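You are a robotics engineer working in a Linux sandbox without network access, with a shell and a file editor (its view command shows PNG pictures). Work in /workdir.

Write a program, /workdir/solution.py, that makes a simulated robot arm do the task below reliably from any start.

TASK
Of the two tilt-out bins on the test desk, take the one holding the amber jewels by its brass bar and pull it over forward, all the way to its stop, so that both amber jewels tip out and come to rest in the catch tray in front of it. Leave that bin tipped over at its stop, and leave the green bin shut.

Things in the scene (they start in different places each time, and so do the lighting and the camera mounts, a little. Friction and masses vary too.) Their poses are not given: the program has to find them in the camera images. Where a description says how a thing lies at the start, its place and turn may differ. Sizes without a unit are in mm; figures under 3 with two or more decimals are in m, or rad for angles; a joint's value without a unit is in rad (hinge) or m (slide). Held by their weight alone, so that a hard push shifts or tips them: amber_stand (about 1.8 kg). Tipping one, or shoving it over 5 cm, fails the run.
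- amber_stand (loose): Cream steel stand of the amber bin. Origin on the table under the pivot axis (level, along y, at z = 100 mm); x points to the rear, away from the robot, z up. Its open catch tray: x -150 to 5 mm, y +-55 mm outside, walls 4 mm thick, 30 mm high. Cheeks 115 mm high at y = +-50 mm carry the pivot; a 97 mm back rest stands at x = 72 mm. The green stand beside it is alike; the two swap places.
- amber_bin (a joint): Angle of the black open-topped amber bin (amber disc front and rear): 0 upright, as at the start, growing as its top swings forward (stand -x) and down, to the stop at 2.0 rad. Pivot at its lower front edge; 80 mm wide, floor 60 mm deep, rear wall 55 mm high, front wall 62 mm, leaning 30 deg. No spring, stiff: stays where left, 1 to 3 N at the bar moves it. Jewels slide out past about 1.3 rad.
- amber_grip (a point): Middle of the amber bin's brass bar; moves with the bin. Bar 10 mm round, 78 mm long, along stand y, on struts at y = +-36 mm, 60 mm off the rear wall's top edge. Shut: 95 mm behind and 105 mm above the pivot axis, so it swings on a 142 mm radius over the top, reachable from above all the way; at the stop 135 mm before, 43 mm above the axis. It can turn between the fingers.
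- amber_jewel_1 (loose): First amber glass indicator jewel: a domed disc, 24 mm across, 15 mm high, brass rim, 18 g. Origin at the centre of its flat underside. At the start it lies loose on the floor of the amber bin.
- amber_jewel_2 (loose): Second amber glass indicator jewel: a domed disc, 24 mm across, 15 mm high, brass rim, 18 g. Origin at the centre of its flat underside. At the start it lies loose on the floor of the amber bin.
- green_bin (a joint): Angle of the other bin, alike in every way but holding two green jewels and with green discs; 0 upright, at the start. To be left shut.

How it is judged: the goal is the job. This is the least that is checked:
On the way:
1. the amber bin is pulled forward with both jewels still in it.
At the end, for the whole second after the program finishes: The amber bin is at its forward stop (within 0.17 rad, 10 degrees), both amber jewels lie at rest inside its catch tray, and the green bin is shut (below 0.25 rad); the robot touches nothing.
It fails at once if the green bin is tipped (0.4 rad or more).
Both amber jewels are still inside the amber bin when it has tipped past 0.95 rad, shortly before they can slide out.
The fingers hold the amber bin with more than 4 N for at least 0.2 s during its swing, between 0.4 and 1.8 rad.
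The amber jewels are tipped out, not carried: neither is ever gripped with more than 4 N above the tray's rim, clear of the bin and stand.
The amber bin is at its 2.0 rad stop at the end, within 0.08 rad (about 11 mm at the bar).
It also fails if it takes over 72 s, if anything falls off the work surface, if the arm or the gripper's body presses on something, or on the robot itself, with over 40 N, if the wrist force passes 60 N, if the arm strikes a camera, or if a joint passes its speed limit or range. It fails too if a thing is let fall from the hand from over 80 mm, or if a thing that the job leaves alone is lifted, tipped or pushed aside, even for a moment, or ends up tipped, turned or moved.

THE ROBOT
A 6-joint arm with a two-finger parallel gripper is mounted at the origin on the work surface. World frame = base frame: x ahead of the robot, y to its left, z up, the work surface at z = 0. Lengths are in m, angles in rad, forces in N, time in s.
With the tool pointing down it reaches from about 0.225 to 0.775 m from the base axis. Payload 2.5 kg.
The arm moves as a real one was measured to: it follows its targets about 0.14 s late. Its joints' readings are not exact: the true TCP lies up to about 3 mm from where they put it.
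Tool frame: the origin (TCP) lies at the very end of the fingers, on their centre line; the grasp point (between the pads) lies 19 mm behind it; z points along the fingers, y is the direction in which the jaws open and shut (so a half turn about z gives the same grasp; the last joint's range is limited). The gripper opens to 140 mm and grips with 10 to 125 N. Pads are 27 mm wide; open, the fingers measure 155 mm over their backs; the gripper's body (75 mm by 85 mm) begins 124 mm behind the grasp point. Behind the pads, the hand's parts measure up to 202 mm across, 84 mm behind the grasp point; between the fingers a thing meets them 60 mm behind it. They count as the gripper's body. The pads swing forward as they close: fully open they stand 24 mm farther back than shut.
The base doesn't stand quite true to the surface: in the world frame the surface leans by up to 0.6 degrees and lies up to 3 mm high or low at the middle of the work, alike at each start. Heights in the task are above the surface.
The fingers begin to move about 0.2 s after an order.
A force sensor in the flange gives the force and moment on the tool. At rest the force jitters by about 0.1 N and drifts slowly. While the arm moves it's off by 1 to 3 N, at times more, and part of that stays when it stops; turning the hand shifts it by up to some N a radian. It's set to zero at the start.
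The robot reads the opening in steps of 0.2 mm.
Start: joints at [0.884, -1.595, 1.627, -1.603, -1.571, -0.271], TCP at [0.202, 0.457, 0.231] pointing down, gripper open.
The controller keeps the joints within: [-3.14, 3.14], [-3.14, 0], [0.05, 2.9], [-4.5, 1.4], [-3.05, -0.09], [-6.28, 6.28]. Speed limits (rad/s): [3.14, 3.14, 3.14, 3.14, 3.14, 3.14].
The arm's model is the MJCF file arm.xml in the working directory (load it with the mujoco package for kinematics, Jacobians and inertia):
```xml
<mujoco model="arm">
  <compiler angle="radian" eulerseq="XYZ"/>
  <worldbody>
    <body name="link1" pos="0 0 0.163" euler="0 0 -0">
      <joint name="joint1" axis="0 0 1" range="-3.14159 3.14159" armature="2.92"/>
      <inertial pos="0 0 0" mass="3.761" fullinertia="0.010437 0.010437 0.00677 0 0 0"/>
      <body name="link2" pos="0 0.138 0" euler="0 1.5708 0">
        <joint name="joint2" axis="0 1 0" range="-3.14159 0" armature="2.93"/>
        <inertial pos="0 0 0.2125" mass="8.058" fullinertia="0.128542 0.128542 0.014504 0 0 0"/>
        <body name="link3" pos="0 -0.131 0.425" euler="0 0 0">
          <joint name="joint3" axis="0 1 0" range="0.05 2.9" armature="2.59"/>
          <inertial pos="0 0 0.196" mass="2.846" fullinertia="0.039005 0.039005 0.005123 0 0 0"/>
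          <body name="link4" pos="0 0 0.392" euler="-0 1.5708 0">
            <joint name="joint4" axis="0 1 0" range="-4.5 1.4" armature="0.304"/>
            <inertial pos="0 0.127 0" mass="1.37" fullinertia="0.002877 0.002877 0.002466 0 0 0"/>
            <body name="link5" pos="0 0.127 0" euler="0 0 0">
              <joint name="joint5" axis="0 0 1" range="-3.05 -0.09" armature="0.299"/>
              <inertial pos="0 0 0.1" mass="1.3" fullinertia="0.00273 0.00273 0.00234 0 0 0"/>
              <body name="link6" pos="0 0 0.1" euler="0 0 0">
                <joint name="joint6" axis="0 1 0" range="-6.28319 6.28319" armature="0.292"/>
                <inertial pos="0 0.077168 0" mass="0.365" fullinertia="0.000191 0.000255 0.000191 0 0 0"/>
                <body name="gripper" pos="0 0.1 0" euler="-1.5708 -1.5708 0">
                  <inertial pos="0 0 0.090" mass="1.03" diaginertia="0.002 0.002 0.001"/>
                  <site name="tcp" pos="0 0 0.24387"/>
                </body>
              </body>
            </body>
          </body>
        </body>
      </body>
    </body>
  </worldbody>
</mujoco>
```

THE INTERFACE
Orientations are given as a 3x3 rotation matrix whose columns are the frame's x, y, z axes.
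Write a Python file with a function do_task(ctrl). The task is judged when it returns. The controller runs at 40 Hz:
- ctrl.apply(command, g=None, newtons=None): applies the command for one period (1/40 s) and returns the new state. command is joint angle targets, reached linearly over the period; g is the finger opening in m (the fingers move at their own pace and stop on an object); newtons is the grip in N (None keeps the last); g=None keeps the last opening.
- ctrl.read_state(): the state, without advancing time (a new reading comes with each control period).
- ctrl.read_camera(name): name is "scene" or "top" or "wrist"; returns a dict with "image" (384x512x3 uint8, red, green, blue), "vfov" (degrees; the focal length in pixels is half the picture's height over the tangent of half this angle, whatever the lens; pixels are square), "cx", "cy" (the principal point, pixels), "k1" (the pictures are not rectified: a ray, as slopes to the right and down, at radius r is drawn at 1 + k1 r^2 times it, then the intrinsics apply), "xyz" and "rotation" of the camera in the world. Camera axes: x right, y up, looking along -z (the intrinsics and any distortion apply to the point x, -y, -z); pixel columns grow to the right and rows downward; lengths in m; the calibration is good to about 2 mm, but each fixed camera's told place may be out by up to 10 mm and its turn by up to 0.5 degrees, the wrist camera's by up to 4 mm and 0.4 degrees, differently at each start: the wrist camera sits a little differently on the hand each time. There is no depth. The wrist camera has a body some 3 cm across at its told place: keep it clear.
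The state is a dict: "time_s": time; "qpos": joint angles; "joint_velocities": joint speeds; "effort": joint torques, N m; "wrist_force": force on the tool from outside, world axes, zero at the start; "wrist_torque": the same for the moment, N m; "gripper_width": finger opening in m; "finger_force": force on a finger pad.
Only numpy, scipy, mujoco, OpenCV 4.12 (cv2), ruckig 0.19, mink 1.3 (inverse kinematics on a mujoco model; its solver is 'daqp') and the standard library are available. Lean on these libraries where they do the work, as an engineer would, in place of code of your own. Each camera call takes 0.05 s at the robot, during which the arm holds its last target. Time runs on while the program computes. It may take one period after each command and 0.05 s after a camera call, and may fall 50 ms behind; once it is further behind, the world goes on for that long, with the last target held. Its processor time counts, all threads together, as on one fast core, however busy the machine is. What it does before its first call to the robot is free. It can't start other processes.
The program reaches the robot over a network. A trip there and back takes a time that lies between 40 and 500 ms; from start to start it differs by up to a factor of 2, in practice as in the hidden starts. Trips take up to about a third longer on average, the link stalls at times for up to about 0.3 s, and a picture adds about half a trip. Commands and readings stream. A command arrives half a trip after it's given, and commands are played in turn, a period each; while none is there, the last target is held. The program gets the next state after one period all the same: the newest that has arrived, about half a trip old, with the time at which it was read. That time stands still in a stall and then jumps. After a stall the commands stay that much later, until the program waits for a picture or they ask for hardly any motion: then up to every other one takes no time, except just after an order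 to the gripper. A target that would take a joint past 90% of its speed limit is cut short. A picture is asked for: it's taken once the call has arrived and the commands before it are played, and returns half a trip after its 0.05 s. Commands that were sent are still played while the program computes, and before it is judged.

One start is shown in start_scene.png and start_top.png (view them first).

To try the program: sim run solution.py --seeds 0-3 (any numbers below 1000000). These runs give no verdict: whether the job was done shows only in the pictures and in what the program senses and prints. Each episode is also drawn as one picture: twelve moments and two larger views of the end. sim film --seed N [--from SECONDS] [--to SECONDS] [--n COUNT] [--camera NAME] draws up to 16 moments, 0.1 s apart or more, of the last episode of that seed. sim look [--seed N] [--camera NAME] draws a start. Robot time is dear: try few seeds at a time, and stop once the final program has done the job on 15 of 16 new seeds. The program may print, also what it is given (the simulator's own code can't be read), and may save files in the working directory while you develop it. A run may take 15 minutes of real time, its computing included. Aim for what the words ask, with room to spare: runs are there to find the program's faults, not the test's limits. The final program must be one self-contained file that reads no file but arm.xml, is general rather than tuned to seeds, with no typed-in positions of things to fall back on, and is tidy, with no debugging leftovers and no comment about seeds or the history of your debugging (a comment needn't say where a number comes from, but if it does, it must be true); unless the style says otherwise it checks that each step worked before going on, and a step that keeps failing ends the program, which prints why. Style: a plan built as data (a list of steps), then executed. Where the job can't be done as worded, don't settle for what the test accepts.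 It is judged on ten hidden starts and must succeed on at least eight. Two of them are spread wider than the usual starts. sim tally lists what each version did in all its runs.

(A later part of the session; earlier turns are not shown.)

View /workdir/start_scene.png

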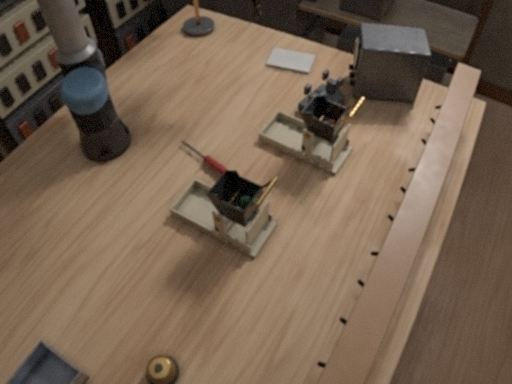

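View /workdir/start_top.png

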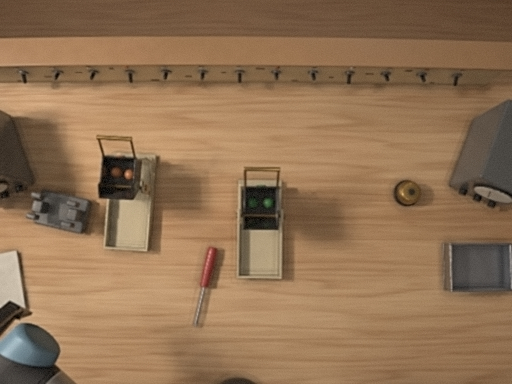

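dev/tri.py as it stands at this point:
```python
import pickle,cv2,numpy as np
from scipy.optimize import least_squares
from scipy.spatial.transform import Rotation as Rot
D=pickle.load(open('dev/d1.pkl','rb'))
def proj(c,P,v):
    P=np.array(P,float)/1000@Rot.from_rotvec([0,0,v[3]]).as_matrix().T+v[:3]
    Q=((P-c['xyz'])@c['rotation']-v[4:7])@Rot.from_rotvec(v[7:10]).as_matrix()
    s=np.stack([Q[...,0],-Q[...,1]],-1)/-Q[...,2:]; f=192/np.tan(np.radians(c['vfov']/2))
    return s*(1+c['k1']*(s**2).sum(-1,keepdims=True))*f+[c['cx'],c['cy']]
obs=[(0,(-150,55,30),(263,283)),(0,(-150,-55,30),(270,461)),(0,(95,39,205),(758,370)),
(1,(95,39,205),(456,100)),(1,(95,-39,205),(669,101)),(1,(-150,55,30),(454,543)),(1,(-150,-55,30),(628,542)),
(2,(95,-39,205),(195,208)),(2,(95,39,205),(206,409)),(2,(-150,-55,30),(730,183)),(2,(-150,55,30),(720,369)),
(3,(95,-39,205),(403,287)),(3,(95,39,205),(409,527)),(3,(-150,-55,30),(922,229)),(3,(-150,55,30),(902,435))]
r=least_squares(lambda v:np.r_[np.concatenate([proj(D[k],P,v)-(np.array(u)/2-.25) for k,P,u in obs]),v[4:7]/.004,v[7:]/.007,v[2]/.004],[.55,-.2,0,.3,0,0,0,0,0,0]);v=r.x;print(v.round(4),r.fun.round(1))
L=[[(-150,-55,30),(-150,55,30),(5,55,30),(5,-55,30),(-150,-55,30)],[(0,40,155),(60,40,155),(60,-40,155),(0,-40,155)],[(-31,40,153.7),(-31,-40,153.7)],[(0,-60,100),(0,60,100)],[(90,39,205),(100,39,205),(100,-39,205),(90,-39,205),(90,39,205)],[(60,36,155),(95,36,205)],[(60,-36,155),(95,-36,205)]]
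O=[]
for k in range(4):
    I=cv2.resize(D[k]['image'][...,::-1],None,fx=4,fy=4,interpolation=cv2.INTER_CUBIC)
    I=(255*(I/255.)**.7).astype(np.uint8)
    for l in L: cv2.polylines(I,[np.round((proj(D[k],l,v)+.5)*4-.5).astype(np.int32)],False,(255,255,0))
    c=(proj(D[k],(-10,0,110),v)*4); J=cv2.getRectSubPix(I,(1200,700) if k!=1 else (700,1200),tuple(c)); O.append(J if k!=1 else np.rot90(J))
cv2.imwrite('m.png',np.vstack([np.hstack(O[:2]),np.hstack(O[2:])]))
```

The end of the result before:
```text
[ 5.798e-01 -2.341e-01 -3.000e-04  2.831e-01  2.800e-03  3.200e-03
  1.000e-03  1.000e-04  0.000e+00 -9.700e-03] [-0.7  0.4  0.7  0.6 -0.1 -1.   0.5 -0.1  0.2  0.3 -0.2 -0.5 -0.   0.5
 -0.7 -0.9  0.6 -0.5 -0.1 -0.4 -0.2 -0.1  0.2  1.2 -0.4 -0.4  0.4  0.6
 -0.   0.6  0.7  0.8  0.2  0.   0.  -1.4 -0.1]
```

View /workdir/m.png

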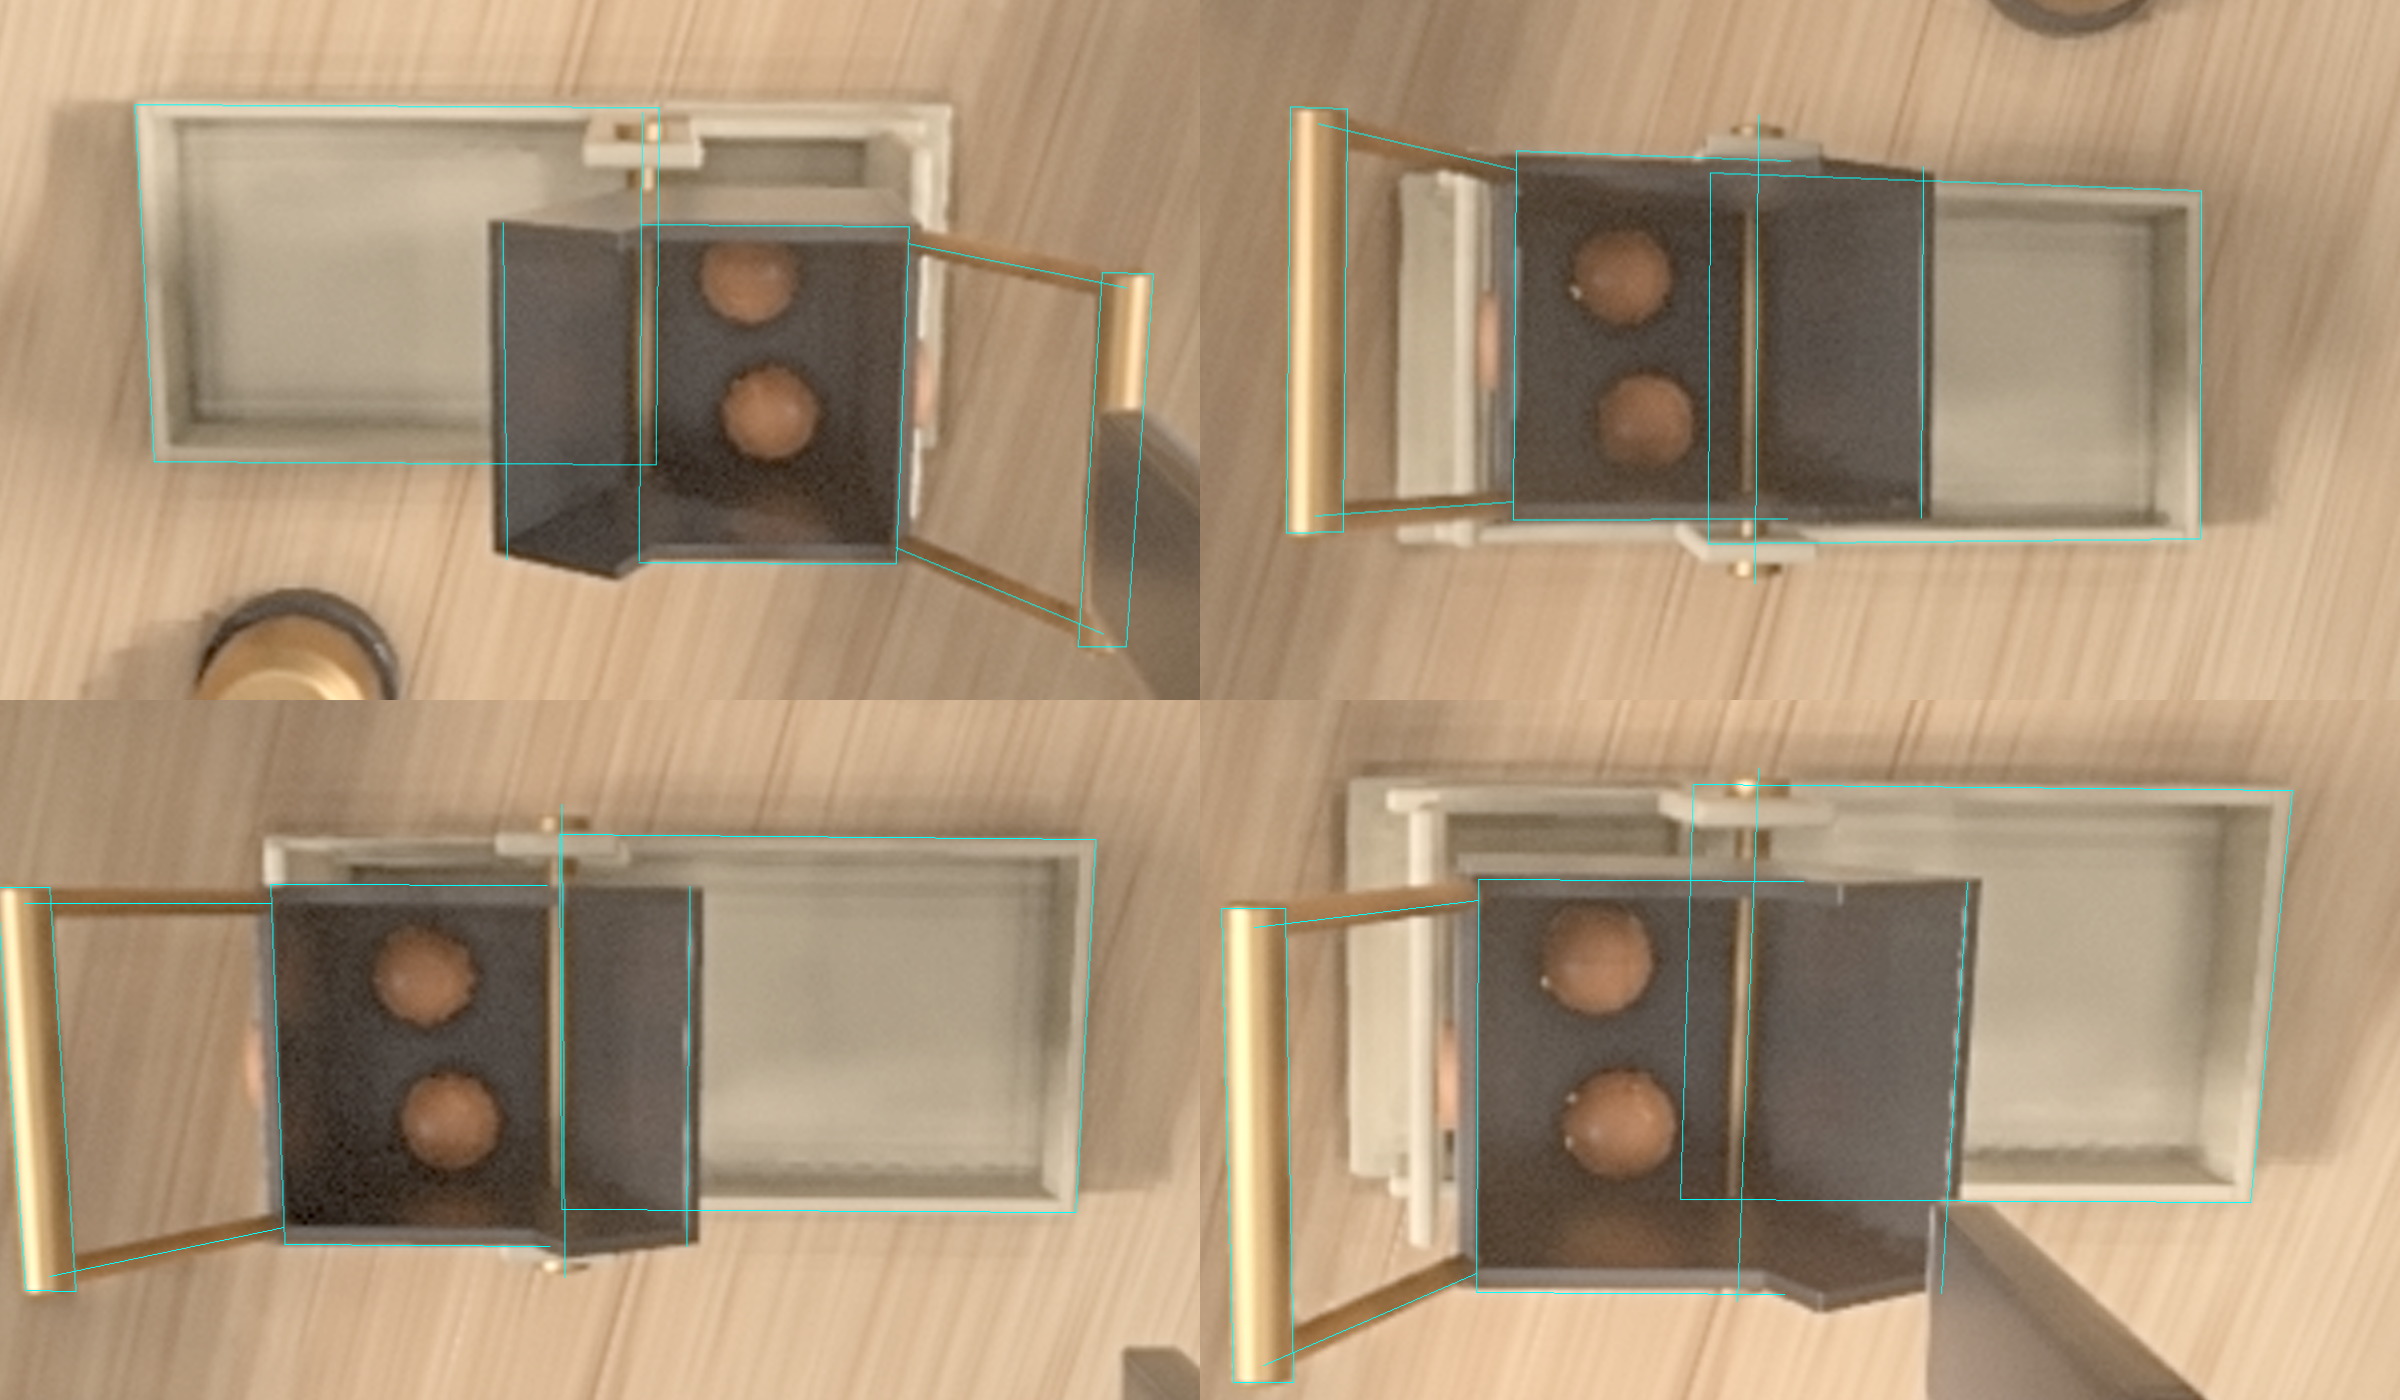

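```bash
cd /workdir; cat > solution.py <<'E'
"""Tip the amber tilt-out bin forward to its stop, so that its jewels fall into the catch tray.

The top camera finds the amber stand, and a wire model fitted to wrist pictures refines its pose.
The hand, pointing down, then pinches the bar lightly and leads it round the pivot while the bar
turns between the pads. PLAN, at the end, lists the steps. Units: m, rad, N, s.
"""
from collections import namedtuple
from dataclasses import dataclass, field

import cv2
import mink
import mujoco
import numpy as np
from ruckig import InputParameter, Ruckig, Trajectory
from scipy.optimize import least_squares
from scipy.spatial.transform import Rotation

cv2.setNumThreads(1)

# Stand frame: origin on the table under the pivot, x to the rear, z up.
# Points on the bin are given for the shut bin.
X, Y, Z = np.eye(3)
PIVOT = np.array([0.0, 0.0, 0.100])
BAR = np.array([0.095, 0.0, 0.205])
BAR_RADIUS, BAR_HALF_LENGTH = 0.005, 0.039
BIN_HALF_WIDTH = 0.040
BIN_LIP = np.array([-0.0336, 0.0, 0.1522])
BIN_REAR_TOP = np.array([0.063, 0.0, 0.155])
TRAY_FRONT, TRAY_REAR, TRAY_HALF_WIDTH, TRAY_HEIGHT = -0.150, 0.005, 0.055, 0.030
TRAY_WALL = 0.004
JEWEL_RADIUS = 0.012
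STOP_ANGLE = 2.0

PERIOD = 1 / 40
APPROACH_OPENING = 0.050
GRIP_FORCE = 15.0
GRIP_DEPTH = 0.019      # from the fingertips back to the bar's axis
HOVER = 0.055           # the hand's rise from holding the bar to being clear of it
FORCE_LIMIT = 25.0      # a guarded move gives up at this change of wrist force
STOP_FORCE = 5.0        # rise in upward force that marks the bin's stop
STOP_TOLERANCE = 0.05   # on the bin angle seen at the end


class StepFailed(Exception):
    """A step did not have its intended result."""


# ---------------------------------------------------------------- geometry

def unit(v):
    return v / np.linalg.norm(v, axis=-1, keepdims=True)


def tipped(point, angle):
    """Where a point of the shut bin lies in the stand frame when the bin is tipped by angle."""
    return PIVOT + Rotation.from_rotvec(-angle * Y).apply(point - PIVOT)


@dataclass
class Stand:
    """A stand's pose in the world and the angle of its bin."""
    origin: np.ndarray
    yaw: float
    angle: float = 0.0

    @property
    def axes(self):
        return Rotation.from_rotvec(self.yaw * Z).as_matrix()

    def to_world(self, points):
        return self.origin + points @ self.axes.T

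    def from_world(self, points):
        return (points - self.origin) @ self.axes

    def grasp_pose(self, angle, rise=0.0):
        """TCP pose, jaws across the bar, that holds the bar at a bin angle, raised by rise."""
        tcp = tipped(BAR, angle) + (rise - GRIP_DEPTH) * Z
        return self.to_world(tcp), self.axes @ np.column_stack([Y, X, -Z])


# ---------------------------------------------------------------- vision

class View:
    """A picture with its camera's calibration."""

    def __init__(self, shot):
        self.log_rgb = np.log(cv2.GaussianBlur(shot["image"].astype(np.float32), (0, 0), 0.6) + 8)
        self.eye = np.array(shot["xyz"])
        self.axes = np.array(shot["rotation"])
        self.focal = len(shot["image"]) / 2 / np.tan(np.radians(shot["vfov"]) / 2)
        self.centre = np.array([shot["cx"], shot["cy"]])
        self.k1 = shot["k1"]
        self.desk_colour = np.median(self.log_rgb[::4, ::4], axis=(0, 1))

    def project(self, points, mount_error=np.zeros(6)):
        """Pixels of world points; mount_error is the camera's shift and turn in its own axes."""
        local = (points - self.eye) @ self.axes - mount_error[:3]
        local = local @ Rotation.from_rotvec(mount_error[3:]).as_matrix()
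        slopes = local[..., :2] * [1, -1] / -local[..., 2:]
        stretch = 1 + self.k1 * np.sum(slopes ** 2, axis=-1, keepdims=True)
        return self.centre + self.focal * stretch * slopes

    def sample(self, pixels):
        """Log colours at a 2-D array of pixels; outside the picture, that of the desk."""
        return cv2.remap(self.log_rgb, pixels.astype(np.float32), None, cv2.INTER_LINEAR,
                         borderValue=self.desk_colour.tolist())


def redness(log_rgb):
    return log_rgb[..., 0] - log_rgb[..., 1]


def level_grid(x_range, y_range, z, cell):
    xs, ys = np.meshgrid(np.arange(*x_range, cell), np.arange(*y_range, cell), indexing="ij")
    return np.dstack([xs, ys, np.full_like(xs, z)])


def match_stands(view, x_range, y_range, yaws, cell, count):
    """Up to count shut stands in a region, each a black bin above and behind a cream tray."""
    margin = cell * round(0.19 / cell)

    def dark_and_cream(z):
        grid = level_grid(np.add(x_range, [-margin, margin]), np.add(y_range, [-margin, margin]),
                          z, cell)
        colour = view.sample(view.project(grid)) - view.desk_colour
        dark = np.clip((-colour[..., 0] - 0.3) / 0.4, 0, 1)
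        return grid, dark, np.clip(-redness(colour) / 0.14, 0, 1) * (1 - dark)

    def box(points, front, rear, half_width):
        return (points[..., 0] > front) & (points[..., 0] < rear) & (abs(points[..., 1]) < half_width)

    def contrast(image, inside, around):
        outside = around & ~inside
        return cv2.filter2D(image, -1, inside / inside.sum() - outside / outside.sum())

    grid, _, cream = dark_and_cream(TRAY_HEIGHT)
    _, dark, _ = dark_and_cream(BIN_LIP[2])
    span = (-margin, margin + cell / 2)
    patch = level_grid(span, span, 0.0, cell)
    border, tray_hidden_from = 0.015, -0.060
    scores = []
    for yaw in yaws:
        p = Stand(np.zeros(3), yaw).from_world(patch)
        tray = contrast(cream, box(p, TRAY_FRONT, tray_hidden_from, TRAY_HALF_WIDTH),
                        box(p, TRAY_FRONT - border, tray_hidden_from, TRAY_HALF_WIDTH + border))
        bin_ = contrast(dark, box(p, BIN_LIP[0], BIN_REAR_TOP[0], BIN_HALF_WIDTH),
                        box(p, BIN_LIP[0] - border, BIN_REAR_TOP[0] + border, BIN_HALF_WIDTH + border))
        scores.append(np.sqrt(tray.clip(0) * bin_.clip(0)))
    scores = np.array(scores)

    stands = []
    while len(stands) < count and scores.max() > 0.3:
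        k, i, j = np.unravel_index(scores.argmax(), scores.shape)
        stands.append(Stand(grid[i, j] * [1, 1, 0], yaws[k]))
        stands[-1].score = scores.max()  # DEV
        scores[:, np.linalg.norm(grid - grid[i, j], axis=-1) < 2 * TRAY_HALF_WIDTH] = 0
    return stands


def amber_lead(view, stand):
    """Share of a shut bin's floor that looks amber, less the share that looks green."""
    floor = level_grid((0.006, 0.052), (-0.028, 0.028), PIVOT[2] + 0.012, 0.002)
    colour = view.sample(view.project(stand.to_world(floor)))
    red = redness(colour - view.desk_colour)
    return np.mean(red > 0.08) - np.mean(red < -0.40)


def outline(stand, eye):
    """The model's edges as seen from eye, in short pieces: world end points, shape (n, 2, 3)."""
    eye = stand.from_world(eye)
    pieces = []

    def add(start, end, count):
        points = np.linspace(start, end, count + 1)
        pieces.extend(zip(points, points[1:]))

    bar, lip, rear = tipped(np.array([BAR, BIN_LIP, BIN_REAR_TOP]), stand.angle)
    across = BAR_RADIUS * unit(np.cross(bar - eye, Y))
    front = TRAY_FRONT * X + TRAY_HEIGHT * Z
    for middle in (bar + across, bar - across, lip, rear):
        add(middle - 0.030 * Y, middle + 0.030 * Y, 3)
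    add(front - 0.048 * Y, front + 0.048 * Y, 3)
    for side in (Y, -Y):
        bar_end = bar + BAR_HALF_LENGTH * side
        add(bar_end - 0.7 * across, bar_end + 0.7 * across, 1)
        corner = front + TRAY_HALF_WIDTH * side
        add(corner + 0.005 * X, corner + 0.090 * X, 3)
    return stand.to_world(np.array(pieces))


def find_edges(view, pieces, reach):
    """Find an edge within reach pixels of each projected piece: points, normals, found flags."""
    step = 0.25
    offsets = np.arange(-reach, reach + step, step)
    points, normals, found = [], [], []
    for start, end in pieces:
        normal = unit(end - start)[::-1] * [1, -1]
        strip = np.linspace(start, end, 12)[:, None] + offsets[:, None] * normal
        slope = np.gradient(view.sample(strip).mean(axis=0), step, axis=0)
        strength = abs(slope.mean(axis=1)) + 4 * abs(redness(slope)) + 2 * abs(slope[:, 1] - slope[:, 2])
        strength = np.convolve(strength, np.hanning(7) / 3, "same")
        best = np.argmax(strength * (1 - 0.5 * (offsets / reach) ** 2))
        points.append((start + end) / 2 + offsets[best] * normal)
        normals.append(normal)
        found.append(strength[best] > 0.06)
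    return np.array(points), np.array(normals), np.array(found)


def fit_outline(views, stand, mount_error, spread):
    """Fit the wire model to wrist views.

    The unknowns are the stand's origin, yaw and bin angle and the camera's mount error; spread
    says how far each may be from its given value. Returns the fitted stand and mount error, and
    the share of the model's pieces that lie on an edge in the worst view.
    """
    given = np.r_[stand.origin, stand.yaw, stand.angle, mount_error]

    def unpack(change):
        values = given + change * spread
        return Stand(values[:3], values[3], values[4]), values[5:]

    def drawn(change):
        fitted, error = unpack(change)
        return [view.project(outline(fitted, view.eye), error) for view in views]

    def gaps(change, edges):
        return [np.sum((pieces.mean(axis=1) - points) * normals, axis=1) * found
                for pieces, (points, normals, found) in zip(drawn(change), edges)]

    change = np.zeros(len(given))
    for reach in (8, 5, 3, 3):
        edges = [find_edges(view, pieces, reach) for view, pieces in zip(views, drawn(change))]
        change = least_squares(lambda c: np.concatenate([*gaps(c, edges), c]), change,
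                               loss="cauchy", f_scale=reach / 4, ftol=1e-3, max_nfev=12).x
    support = min(np.mean(found & (abs(gap) < 1.2))
                  for gap, (_, _, found) in zip(gaps(change, edges), edges))
    return *unpack(change), support


def jewels_in_tray(view, stand, mount_error):
    """Amber area seen on the tray's floor, in units of one jewel's outline."""
    cell, inner = 0.001, TRAY_HALF_WIDTH - TRAY_WALL
    floor = level_grid((TRAY_FRONT + TRAY_WALL, TRAY_REAR), (-inner, inner), 0.012, cell)
    colour = view.sample(view.project(stand.to_world(floor), mount_error))
    amber = redness(colour - view.desk_colour) > 0.08
    return amber.sum() * cell ** 2 / (np.pi * JEWEL_RADIUS ** 2)


# ---------------------------------------------------------------- arm

def progress(distance, speed, acceleration):
    """Fractions of a jerk-limited rest-to-rest move, one for each control period."""
    distance = max(distance, 1e-6)
    move, trajectory = InputParameter(1), Trajectory(1)
    move.current_position, move.target_position = [0.0], [distance]
    move.max_velocity, move.max_acceleration = [speed], [acceleration]
    move.max_jerk = [6 * acceleration]
    Ruckig(1).calculate(move, trajectory)
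    times = np.linspace(0, trajectory.duration, int(trajectory.duration / PERIOD) + 2)[1:]
    return [trajectory.at_time(t)[0][0] / distance for t in times]


class Arm:
    """Kinematics and motions. A pose is a (position, rotation matrix) pair of the TCP."""

    def __init__(self, ctrl):
        self.model = mink.Configuration(mujoco.MjModel.from_xml_path("arm.xml"))
        self.task = mink.FrameTask("tcp", "site", position_cost=1.0, orientation_cost=0.5)
        self.limits = [mink.ConfigurationLimit(self.model.model)]
        self.ctrl = ctrl
        self.state = ctrl.read_state()
        self.home = np.array(self.state["qpos"])
        self.target = self.home

    def pose(self):
        """The pose last commanded."""
        self.model.update(self.target)
        tcp = self.model.get_transform_frame_to_world("tcp", "site")
        return tcp.translation().copy(), tcp.rotation().as_matrix()

    def solve(self, pose, guess):
        position, axes = pose
        self.task.set_target(mink.SE3.from_rotation_and_translation(mink.SO3.from_matrix(axes), position))
        self.model.update(guess)
        for _ in range(60):
            if np.linalg.norm(self.task.compute_error(self.model)) < 1e-5:
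                return self.model.q
            step = mink.solve_ik(self.model, [self.task], 1.0, "daqp", 1e-6, limits=self.limits)
            self.model.integrate_inplace(step, 0.3 / max(0.3, abs(step).max()))
        raise StepFailed(f"the arm cannot reach {position.round(3)}")

    def command(self, joints, opening=None):
        self.target = joints
        self.state = self.ctrl.apply(joints, opening, GRIP_FORCE)

    def hold(self, seconds):
        """Stand still; returns the mean wrist force."""
        forces = []
        for _ in range(round(seconds / PERIOD)):
            self.command(self.target)
            forces.append(self.state["wrist_force"])
        return np.mean(forces, axis=0)

    def wait_for(self, condition, complaint, lasting=0.15, timeout=4.0):
        """Stand still until the state has met condition for a while, by the robot's own clock."""
        since = None
        for _ in range(round(timeout / PERIOD)):
            self.command(self.target)
            if not condition(self.state):
                since = None
            elif since is None:
                since = self.state["time_s"]
            elif self.state["time_s"] - since >= lasting:
                return
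        raise StepFailed(complaint)

    def settle(self):
        self.wait_for(lambda s: abs(s["qpos"] - self.target).max() < 0.004
                      and abs(s["joint_velocities"]).max() < 0.01, "the arm did not come to its target")

    def open_to(self, opening):
        self.command(self.target, opening)
        self.wait_for(lambda s: abs(s["gripper_width"] - opening) < 0.003,
                      "the fingers did not reach their opening")

    def travel(self, pose):
        """Move through free space in joint space, keeping the elbow and wrist as at the start."""
        position, axes = pose
        heading = np.arctan2(axes[1, 0], axes[0, 0])
        heading = (heading + 0.75 * np.pi) % (2 * np.pi) - 0.75 * np.pi
        guess = self.home.copy()
        guess[0] = np.arctan2(position[1], position[0])
        guess[5] = guess[0] - heading
        start, way = self.target, self.solve(pose, guess) - self.target
        for fraction in progress(abs(way * [1, 1, 1, 0.7, 0.7, 0.5]).max(), 0.9, 1.5):
            self.command(start + fraction * way)
        self.settle()

    def follow(self, path, length, speed, until=lambda force: False):
        """Follow path(fraction) -> pose under a force guard.

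        Stops early, returning True, once until(change of wrist force) holds.
        """
        rest = self.hold(0.2)
        for fraction in progress(length, speed, 0.15):
            self.command(self.solve(path(fraction), self.target))
            force = self.state["wrist_force"] - rest
            if np.linalg.norm(force) > FORCE_LIMIT:
                raise StepFailed(f"the hand met a force of {np.linalg.norm(force):.0f} N")
            if until(force):
                return True
        self.settle()
        return until(self.hold(0.1) - rest)

    def shift(self, way, speed, until=lambda force: False):
        """Follow a straight line from the present pose."""
        position, axes = self.pose()
        return self.follow(lambda f: (position + f * way, axes), np.linalg.norm(way), speed, until)

    def look(self, camera):
        return View(self.ctrl.read_camera(camera))


# ---------------------------------------------------------------- steps

@dataclass
class Job:
    """What the steps know and pass on."""
    arm: Arm
    stand: Stand = None
    mount: tuple = None     # the wrist camera's told place and axes in the tool frame
    mount_error: np.ndarray = field(default_factory=lambda: np.zeros(6))

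    def look_from(self, eye, aim, up):
        """Take a wrist picture from eye towards aim, both in the stand frame like up."""
        back = unit(np.subtract(eye, aim))
        right = unit(np.cross(up, back))
        camera_axes = self.stand.axes @ np.column_stack([right, np.cross(back, right), back])
        place, axes = self.mount
        tool_axes = camera_axes @ axes.T
        self.arm.travel((self.stand.to_world(np.array(eye)) - tool_axes @ place, tool_axes))
        return self.arm.look("wrist")


def find_amber_stand(job):
    view = job.arm.look("top")
    stands = match_stands(view, (0.30, 0.78), (-0.50, 0.50), np.radians(np.arange(-72, 73, 4)), 0.004, 2)
    leads = [amber_lead(view, stand) for stand in stands]
    if max(leads, default=0) < 0.04:
        raise StepFailed(f"{len(stands)} stands seen, none with amber jewels")
    job.stand = stands[np.argmax(leads)]


def raise_hand(job, height):
    """Rise above the bins, and note there how the wrist camera sits on the hand."""
    position, axes = job.arm.pose()
    position[2] = height
    job.arm.travel((position, axes))
    view = job.arm.look("wrist")
    job.mount = axes.T @ (view.eye - position), axes.T @ view.axes


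def measure_stand(job, viewpoints):
    """Refine the stand's pose. Views with the hand turned tell it apart from the mount error."""
    views = []
    for viewpoint in viewpoints:
        views.append(job.look_from(*viewpoint))
        if len(views) == 1:
            x, y, _ = job.stand.origin
            near = match_stands(views[0], (x - 0.03, x + 0.03), (y - 0.03, y + 0.03),
                                job.stand.yaw + np.radians(np.arange(-10, 11)), 0.002, 1)
            if not near or amber_lead(views[0], near[0]) < 0.04:
                raise StepFailed("no bin with amber jewels under the wrist camera")
            job.stand = near[0]
    spread = np.r_[0.01, 0.01, 0.003, 0.05, 0.0, [0.003] * 3, [0.005] * 3]
    stand, mount_error, support = fit_outline(views, job.stand, np.zeros(6), spread)
    print("fit", stand, mount_error.round(4), support)  # DEV
    if support < 0.6:
        raise StepFailed(f"only {support:.0%} of the stand's outline was found")
    job.stand, job.mount_error = stand, mount_error


def straddle_bar(job):
    job.arm.command(job.arm.target, APPROACH_OPENING)
    job.arm.travel(job.stand.grasp_pose(job.stand.angle, HOVER))
    job.arm.open_to(APPROACH_OPENING)
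    job.arm.shift(-HOVER * Z, 0.05)


def holds_bar(state):
    return abs(state["gripper_width"] - 2 * BAR_RADIUS) < 0.004 and state["finger_force"] > GRIP_FORCE / 3


def grip_bar(job):
    job.arm.open_to(4 * BAR_RADIUS)
    job.arm.command(job.arm.target, 0.0)
    job.arm.wait_for(holds_bar, "the fingers did not close on the bar", lasting=0.3)


def swing_bin(job, angle, speed):
    start, sweep = job.stand.angle, angle - job.stand.angle
    job.arm.follow(lambda f: job.stand.grasp_pose(start + f * sweep),
                   abs(sweep) * np.linalg.norm(BAR - PIVOT), speed)
    job.arm.wait_for(holds_bar, "the bar slipped from the fingers", timeout=1.0)
    job.stand.angle = angle


def press_to_stop(job, overtravel, speed):
    """Creep on until the stop is felt; the overtravel allows for the bar's creep on the pads."""
    goal, _ = job.stand.grasp_pose(STOP_ANGLE, -overtravel)
    if not job.arm.shift(goal - job.arm.pose()[0], speed, until=lambda force: force[2] > STOP_FORCE):
        raise StepFailed("the bin's stop was not felt")
    job.stand.angle = STOP_ANGLE


def release_bar(job):
    job.arm.open_to(APPROACH_OPENING)
    job.arm.shift((0.29 - job.arm.pose()[0][2]) * Z, 0.15)


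def check_result(job, viewpoints):
    job.arm.open_to(0.140)
    views = [job.look_from(*viewpoint) for viewpoint in viewpoints]


Step = namedtuple("Step", "action arguments tries")

# Wrist camera viewpoints in the stand frame: eye, aim, the picture's up. Aiming beside the stand
# puts it in the upper half of the picture, clear of the fingers.
FROM_ABOVE = [(0.48 * Z, -0.06 * up, up) for up in (-Y, Y)]
OVER_TRAY = [((-0.10, 0, 0.48), (-0.10, -0.06, 0), Y), ((-0.23, 0, 0.48), (-0.12, 0, 0), -X)]

PLAN = [
    Step(find_amber_stand, {}, 3),
    Step(raise_hand, {"height": 0.30}, 2),
    Step(measure_stand, {"viewpoints": FROM_ABOVE}, 2),
    Step(straddle_bar, {}, 1),
    Step(grip_bar, {}, 2),
    Step(swing_bin, {"angle": 1.94, "speed": 0.04}, 1),
    Step(press_to_stop, {"overtravel": 0.012, "speed": 0.004}, 1),
    Step(release_bar, {}, 2),
    Step(check_result, {"viewpoints": OVER_TRAY}, 2),
]


def do_task(ctrl):
    job = Job(Arm(ctrl))
    for step in PLAN:
        for _ in range(step.tries):
            try:
                step.action(job, **step.arguments)
                print(step.action.__name__, job.arm.state["time_s"])  # DEV
                break
            except StepFailed as failure:
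                print(f"{step.action.__name__}: {failure}")
        else:
            print("Giving up.")
            return
E
cat > dev/mk.sh <<'E'
cat solution.py dev/tail.py > dev/logged.py
E
cat > dev/tail.py <<'E'

import pickle, time as _t
_do=do_task
class _C:
    def __init__(s,c): s.c=c; s.log=[]; s.shots=[]
    def apply(s,q,g=None,n=None):
        st=s.c.apply(q,g,n); s.log.append((np.array(q),g,st)); return st
    def read_state(s): return s.c.read_state()
    def read_camera(s,n):
        r=s.c.read_camera(n); s.shots.append((n,r)); return r
def do_task(ctrl):
    c=_C(ctrl)
    try: _do(c)
    finally:
        name='dev/log_%d.pkl'%(abs(c.shots[0][1]['xyz'][0])*1e7%1e5); print(name); pickle.dump((c.log,c.shots),open(name,'wb'))
E
for s in $(seq 7 30); do sim look --seed $s --camera top >/dev/null; done
cat > dev/t1.py <<'E'
import sys;sys.path.insert(0,'.')
from solution import *
import pickle,time
D=pickle.load(open('dev/d1.pkl','rb'));O=[]
for i in [*range(1,7),*range(9,33)]:
    I=cv2.imread(f'pics/look_{i}.png'); v=View({**D['top'],'image':I[...,::-1]}); t=time.time()
    S=match_stands(v,(0.30, 0.78), (-0.50, 0.50), np.radians(np.arange(-72, 73, 4)), 0.004, 4)
    print(i,round(time.time()-t,2),[(s.origin[:2].round(2).tolist(),round(np.degrees(s.yaw)),round(float(s.score),2),round(float(amber_lead(v,s)),2)) for s in S])
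    for s in S:
        cv2.polylines(I,list(v.project(outline(s,v.eye)).round().astype(np.int32)),False,(0,0,255) if amber_lead(v,s)>0 else (0,255,0))
    O.append(I[60:320,70:450])
cv2.imwrite('m.png',np.vstack([np.hstack(O[k:k+5]) for k in range(0,30,5)]))
V=[View(D[k]) for k in range(4)]
s=match_stands(V[2],(.55,.61),(-.25,-.19),.3+np.radians(np.arange(-10,11)),.002,1)[0];print(s,s.score,amber_lead(V[2],s))
for ks in([0,2],[0,1,2,3],[0,3]):
    t=time.time();print(fit_outline([V[k] for k in ks],s,np.zeros(6),np.r_[0.01, 0.01, 0.003, 0.05, 0.0, [0.003] * 3, [0.005] * 3]),time.time()-t)
from dev.probe import fk
for k in range(4):
    p,R=fk(D[k]['q']);print(R.T@(D[k]['xyz']-p))
E
python dev/t1.py
```

View /workdir/m.png

```text
1 0.25 [([0.57, -0.22], 16, 0.69, 0.38), ([0.56, 0.24], 8, 0.68, -0.37), ([0.11, 0.46], -52, 0.51, 0.0), ([0.5, 0.52], 64, 0.36, 0.0)]
2 0.23 [([0.46, -0.23], -24, 0.71, -0.37), ([0.52, 0.16], -16, 0.68, 0.45), ([0.11, 0.52], -48, 0.44, -0.01), ([0.25, 0.54], -20, 0.41, 0.0)]
3 0.23 [([0.6, -0.11], 0, 0.74, 0.41), ([0.63, 0.2], -28, 0.72, -0.29), ([0.69, 0.54], -72, 0.42, 0.0), ([0.25, 0.52], -24, 0.4, 0.02)]
4 0.23 [([0.47, -0.24], -4, 0.8, -0.39), ([0.5, 0.16], -16, 0.76, 0.45), ([0.66, 0.54], -72, 0.38, 0.0), ([0.11, 0.5], -48, 0.36, 0.0)]
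5 0.23 [([0.58, 0.22], -28, 0.64, -0.37), ([0.48, -0.21], -12, 0.64, 0.46), ([0.11, 0.47], -48, 0.41, 0.0), ([0.26, 0.53], -16, 0.33, 0.0)]
6 0.23 [([0.55, -0.25], -12, 0.68, -0.01), ([0.45, 0.1], -8, 0.66, 0.27), ([0.21, 0.55], -24, 0.47, 0.07), ([0.56, 0.53], 20, 0.35, 0.0)]
9 0.23 [([0.55, -0.04], -12, 0.76, 0.52), ([0.58, 0.29], 8, 0.74, -0.38), ([0.58, 0.5], 16, 0.41, 0.0), ([0.25, 0.53], -24, 0.39, 0.01)]
10 0.23 [([0.55, -0.21], -16, 0.73, -0.31), ([0.57, 0.31], 8, 0.67, 0.46), ([0.11, 0.52], -64, 0.41, -0.0), ([0.26, 0.56], -16, 0.35, 0.0)]
11 0.22 [([0.58, -0.08], 8, 0.78, 0.4), ([0.48, 0.22], 32, 0.76, -0.44), ([0.11, 0.46], -60, 0.37, -0.07), ([0.55, 0.51], 72, 0.35, 0.0)]
12 0.22 [([0.56, -0.17], 4, 0.69, -0.25), ([0.56, 0.06], -16, 0.69, 0.34), ([0.25, 0.55], -20, 0.44, 0.03), ([0.11, 0.53], -40, 0.41, 0.0)]
13 0.22 [([0.58, -0.16], -36, 0.82, -0.33), ([0.5, 0.15], -16, 0.75, 0.25), ([0.62, 0.53], -64, 0.37, 0.0), ([0.2, 0.43], -72, 0.33, 0.0)]
14 0.22 [([0.47, -0.11], -16, 0.71, 0.43), ([0.61, 0.26], -4, 0.71, -0.37), ([0.11, 0.48], -52, 0.49, 0.0), ([0.54, 0.53], 72, 0.36, 0.0)]
15 0.22 [([0.64, 0.24], 0, 0.73, -0.1), ([0.46, -0.08], -8, 0.66, 0.37), ([0.11, 0.46], -56, 0.39, 0.0), ([0.56, 0.5], 56, 0.38, 0.0)]
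16 0.22 [([0.61, 0.04], -8, 0.69, -0.36), ([0.56, -0.24], 8, 0.64, 0.44), ([0.26, 0.55], -20, 0.44, 0.02), ([0.12, 0.55], -24, 0.44, 0.0)]
17 0.22 [([0.65, -0.2], -12, 0.65, -0.14), ([0.54, 0.08], -16, 0.59, 0.37), ([0.12, 0.54], 0, 0.43, 0.0), ([0.53, 0.5], 68, 0.4, 0.0)]
18 0.22 [([0.44, 0.28], 40, 0.65, -0.34), ([0.43, -0.12], -4, 0.61, 0.53), ([0.11, 0.44], -64, 0.49, 0.01), ([0.2, 0.52], -16, 0.42, 0.05)]
19 0.22 [([0.43, -0.26], -32, 0.63, -0.05), ([0.46, 0.08], -8, 0.61, 0.42), ([0.11, 0.46], -72, 0.41, 0.0), ([0.59, 0.49], 40, 0.37, 0.0)]
20 0.22 [([0.47, 0.07], -24, 0.62, -0.28), ([0.52, -0.18], -16, 0.57, 0.53), ([0.11, 0.54], 0, 0.42, 0.0), ([0.26, 0.53], -24, 0.39, 0.04)]
21 0.22 [([0.54, -0.1], -16, 0.76, 0.41), ([0.44, 0.24], -16, 0.73, -0.07), ([0.21, 0.55], -16, 0.46, 0.01), ([0.11, 0.49], -72, 0.44, 0.0)]
22 0.22 [([0.68, 0.13], 4, 0.74, -0.44), ([0.6, -0.15], -4, 0.67, 0.42), ([0.11, 0.49], -72, 0.42, 0.0), ([0.56, 0.52], 72, 0.39, 0.0)]
23 0.22 [([0.58, -0.2], -20, 0.75, -0.21), ([0.54, 0.29], -16, 0.59, 0.32), ([0.2, 0.56], -20, 0.46, 0.01), ([0.54, 0.53], 44, 0.44, 0.0)]
24 0.23 [([0.67, 0.23], 16, 0.65, -0.39), ([0.49, -0.06], 4, 0.57, 0.44), ([0.11, 0.47], -72, 0.43, 0.0), ([0.21, 0.54], -8, 0.4, 0.04)]
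25 0.23 [([0.56, 0.0], -12, 0.62, -0.42), ([0.5, 0.18], -16, 0.58, 0.5), ([0.24, 0.54], -20, 0.39, 0.02), ([0.59, 0.5], 40, 0.32, 0.0)]
26 0.23 [([0.61, 0.23], -4, 0.66, -0.42), ([0.5, -0.26], -4, 0.61, 0.48), ([0.11, 0.46], -72, 0.4, 0.0), ([0.67, 0.54], -72, 0.39, 0.0)]
27 0.23 [([0.51, -0.26], 4, 0.74, 0.0), ([0.58, 0.09], -4, 0.71, 0.17), ([0.12, 0.54], 0, 0.44, -0.0), ([0.56, 0.5], 68, 0.36, 0.0)]
28 0.23 [([0.52, -0.08], 0, 0.67, -0.12), ([0.47, 0.21], 4, 0.64, 0.37), ([0.11, 0.48], -48, 0.39, 0.0), ([0.26, 0.52], -8, 0.36, 0.0)]
29 0.23 [([0.7, 0.16], -28, 0.73, -0.27), ([0.55, -0.06], -8, 0.71, 0.47), ([0.69, 0.56], -44, 0.37, 0.0), ([0.25, 0.52], -24, 0.35, 0.02)]
30 0.22 [([0.42, -0.16], 12, 0.63, -0.32), ([0.46, 0.25], -20, 0.57, 0.48), ([0.2, 0.54], 0, 0.45, 0.04), ([0.11, 0.46], -72, 0.43, 0.0)]
31 0.23 [([0.56, -0.19], 16, 0.71, -0.41), ([0.48, 0.26], -8, 0.63, 0.43), ([0.2, 0.52], -20, 0.49, 0.02), ([0.12, 0.45], -72, 0.37, 0.0)]
32 0.22 [([0.47, 0.0], -12, 0.65, -0.16), ([0.57, 0.22], 4, 0.62, 0.3), ([0.18, 0.54], -24, 0.52, 0.03), ([0.11, 0.46], -72, 0.38, 0.0)]
Stand(origin=array([ 0.582, -0.23 ,  0.   ]), yaw=np.float64(0.28254670748005667), angle=0.0) 0.6553436 0.41459627329192544
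(Stand(origin=array([ 0.57979176, -0.23405906, -0.00065488]), yaw=np.float64(0.2875775849555428), angle=np.float64(0.0)), array([ 0.00240225,  0.00355219,  0.00097747, -0.00070494, -0.00159072,
       -0.00012162]), np.float64(0.8695652173913043)) 0.1100308895111084
(Stand(origin=array([ 0.57944934, -0.23375909, -0.00058756]), yaw=np.float64(0.284873595431602), angle=np.float64(0.0)), array([ 0.00256442,  0.00267547,  0.00091582,  0.00027601, -0.00109856,
       -0.00853563]), np.float64(0.8260869565217391)) 0.21646976470947266
(Stand(origin=array([ 5.79917916e-01, -2.34579293e-01, -4.97909956e-04]), yaw=np.float64(0.29118282795245304), angle=np.float64(0.0)), array([ 2.26685344e-03,  4.53785627e-03,  7.36995096e-04, -4.39597602e-03,
       -1.89678566e-03, -5.12824133e-05]), np.float64(0.7391304347826086)) 0.11362123489379883
[ 0.06520447  0.0114061  -0.22453558]
[ 0.06519825  0.0113981  -0.22453832]
[ 0.06519835  0.01139779 -0.22453835]
[ 0.0651969   0.01140476 -0.22453743]
```

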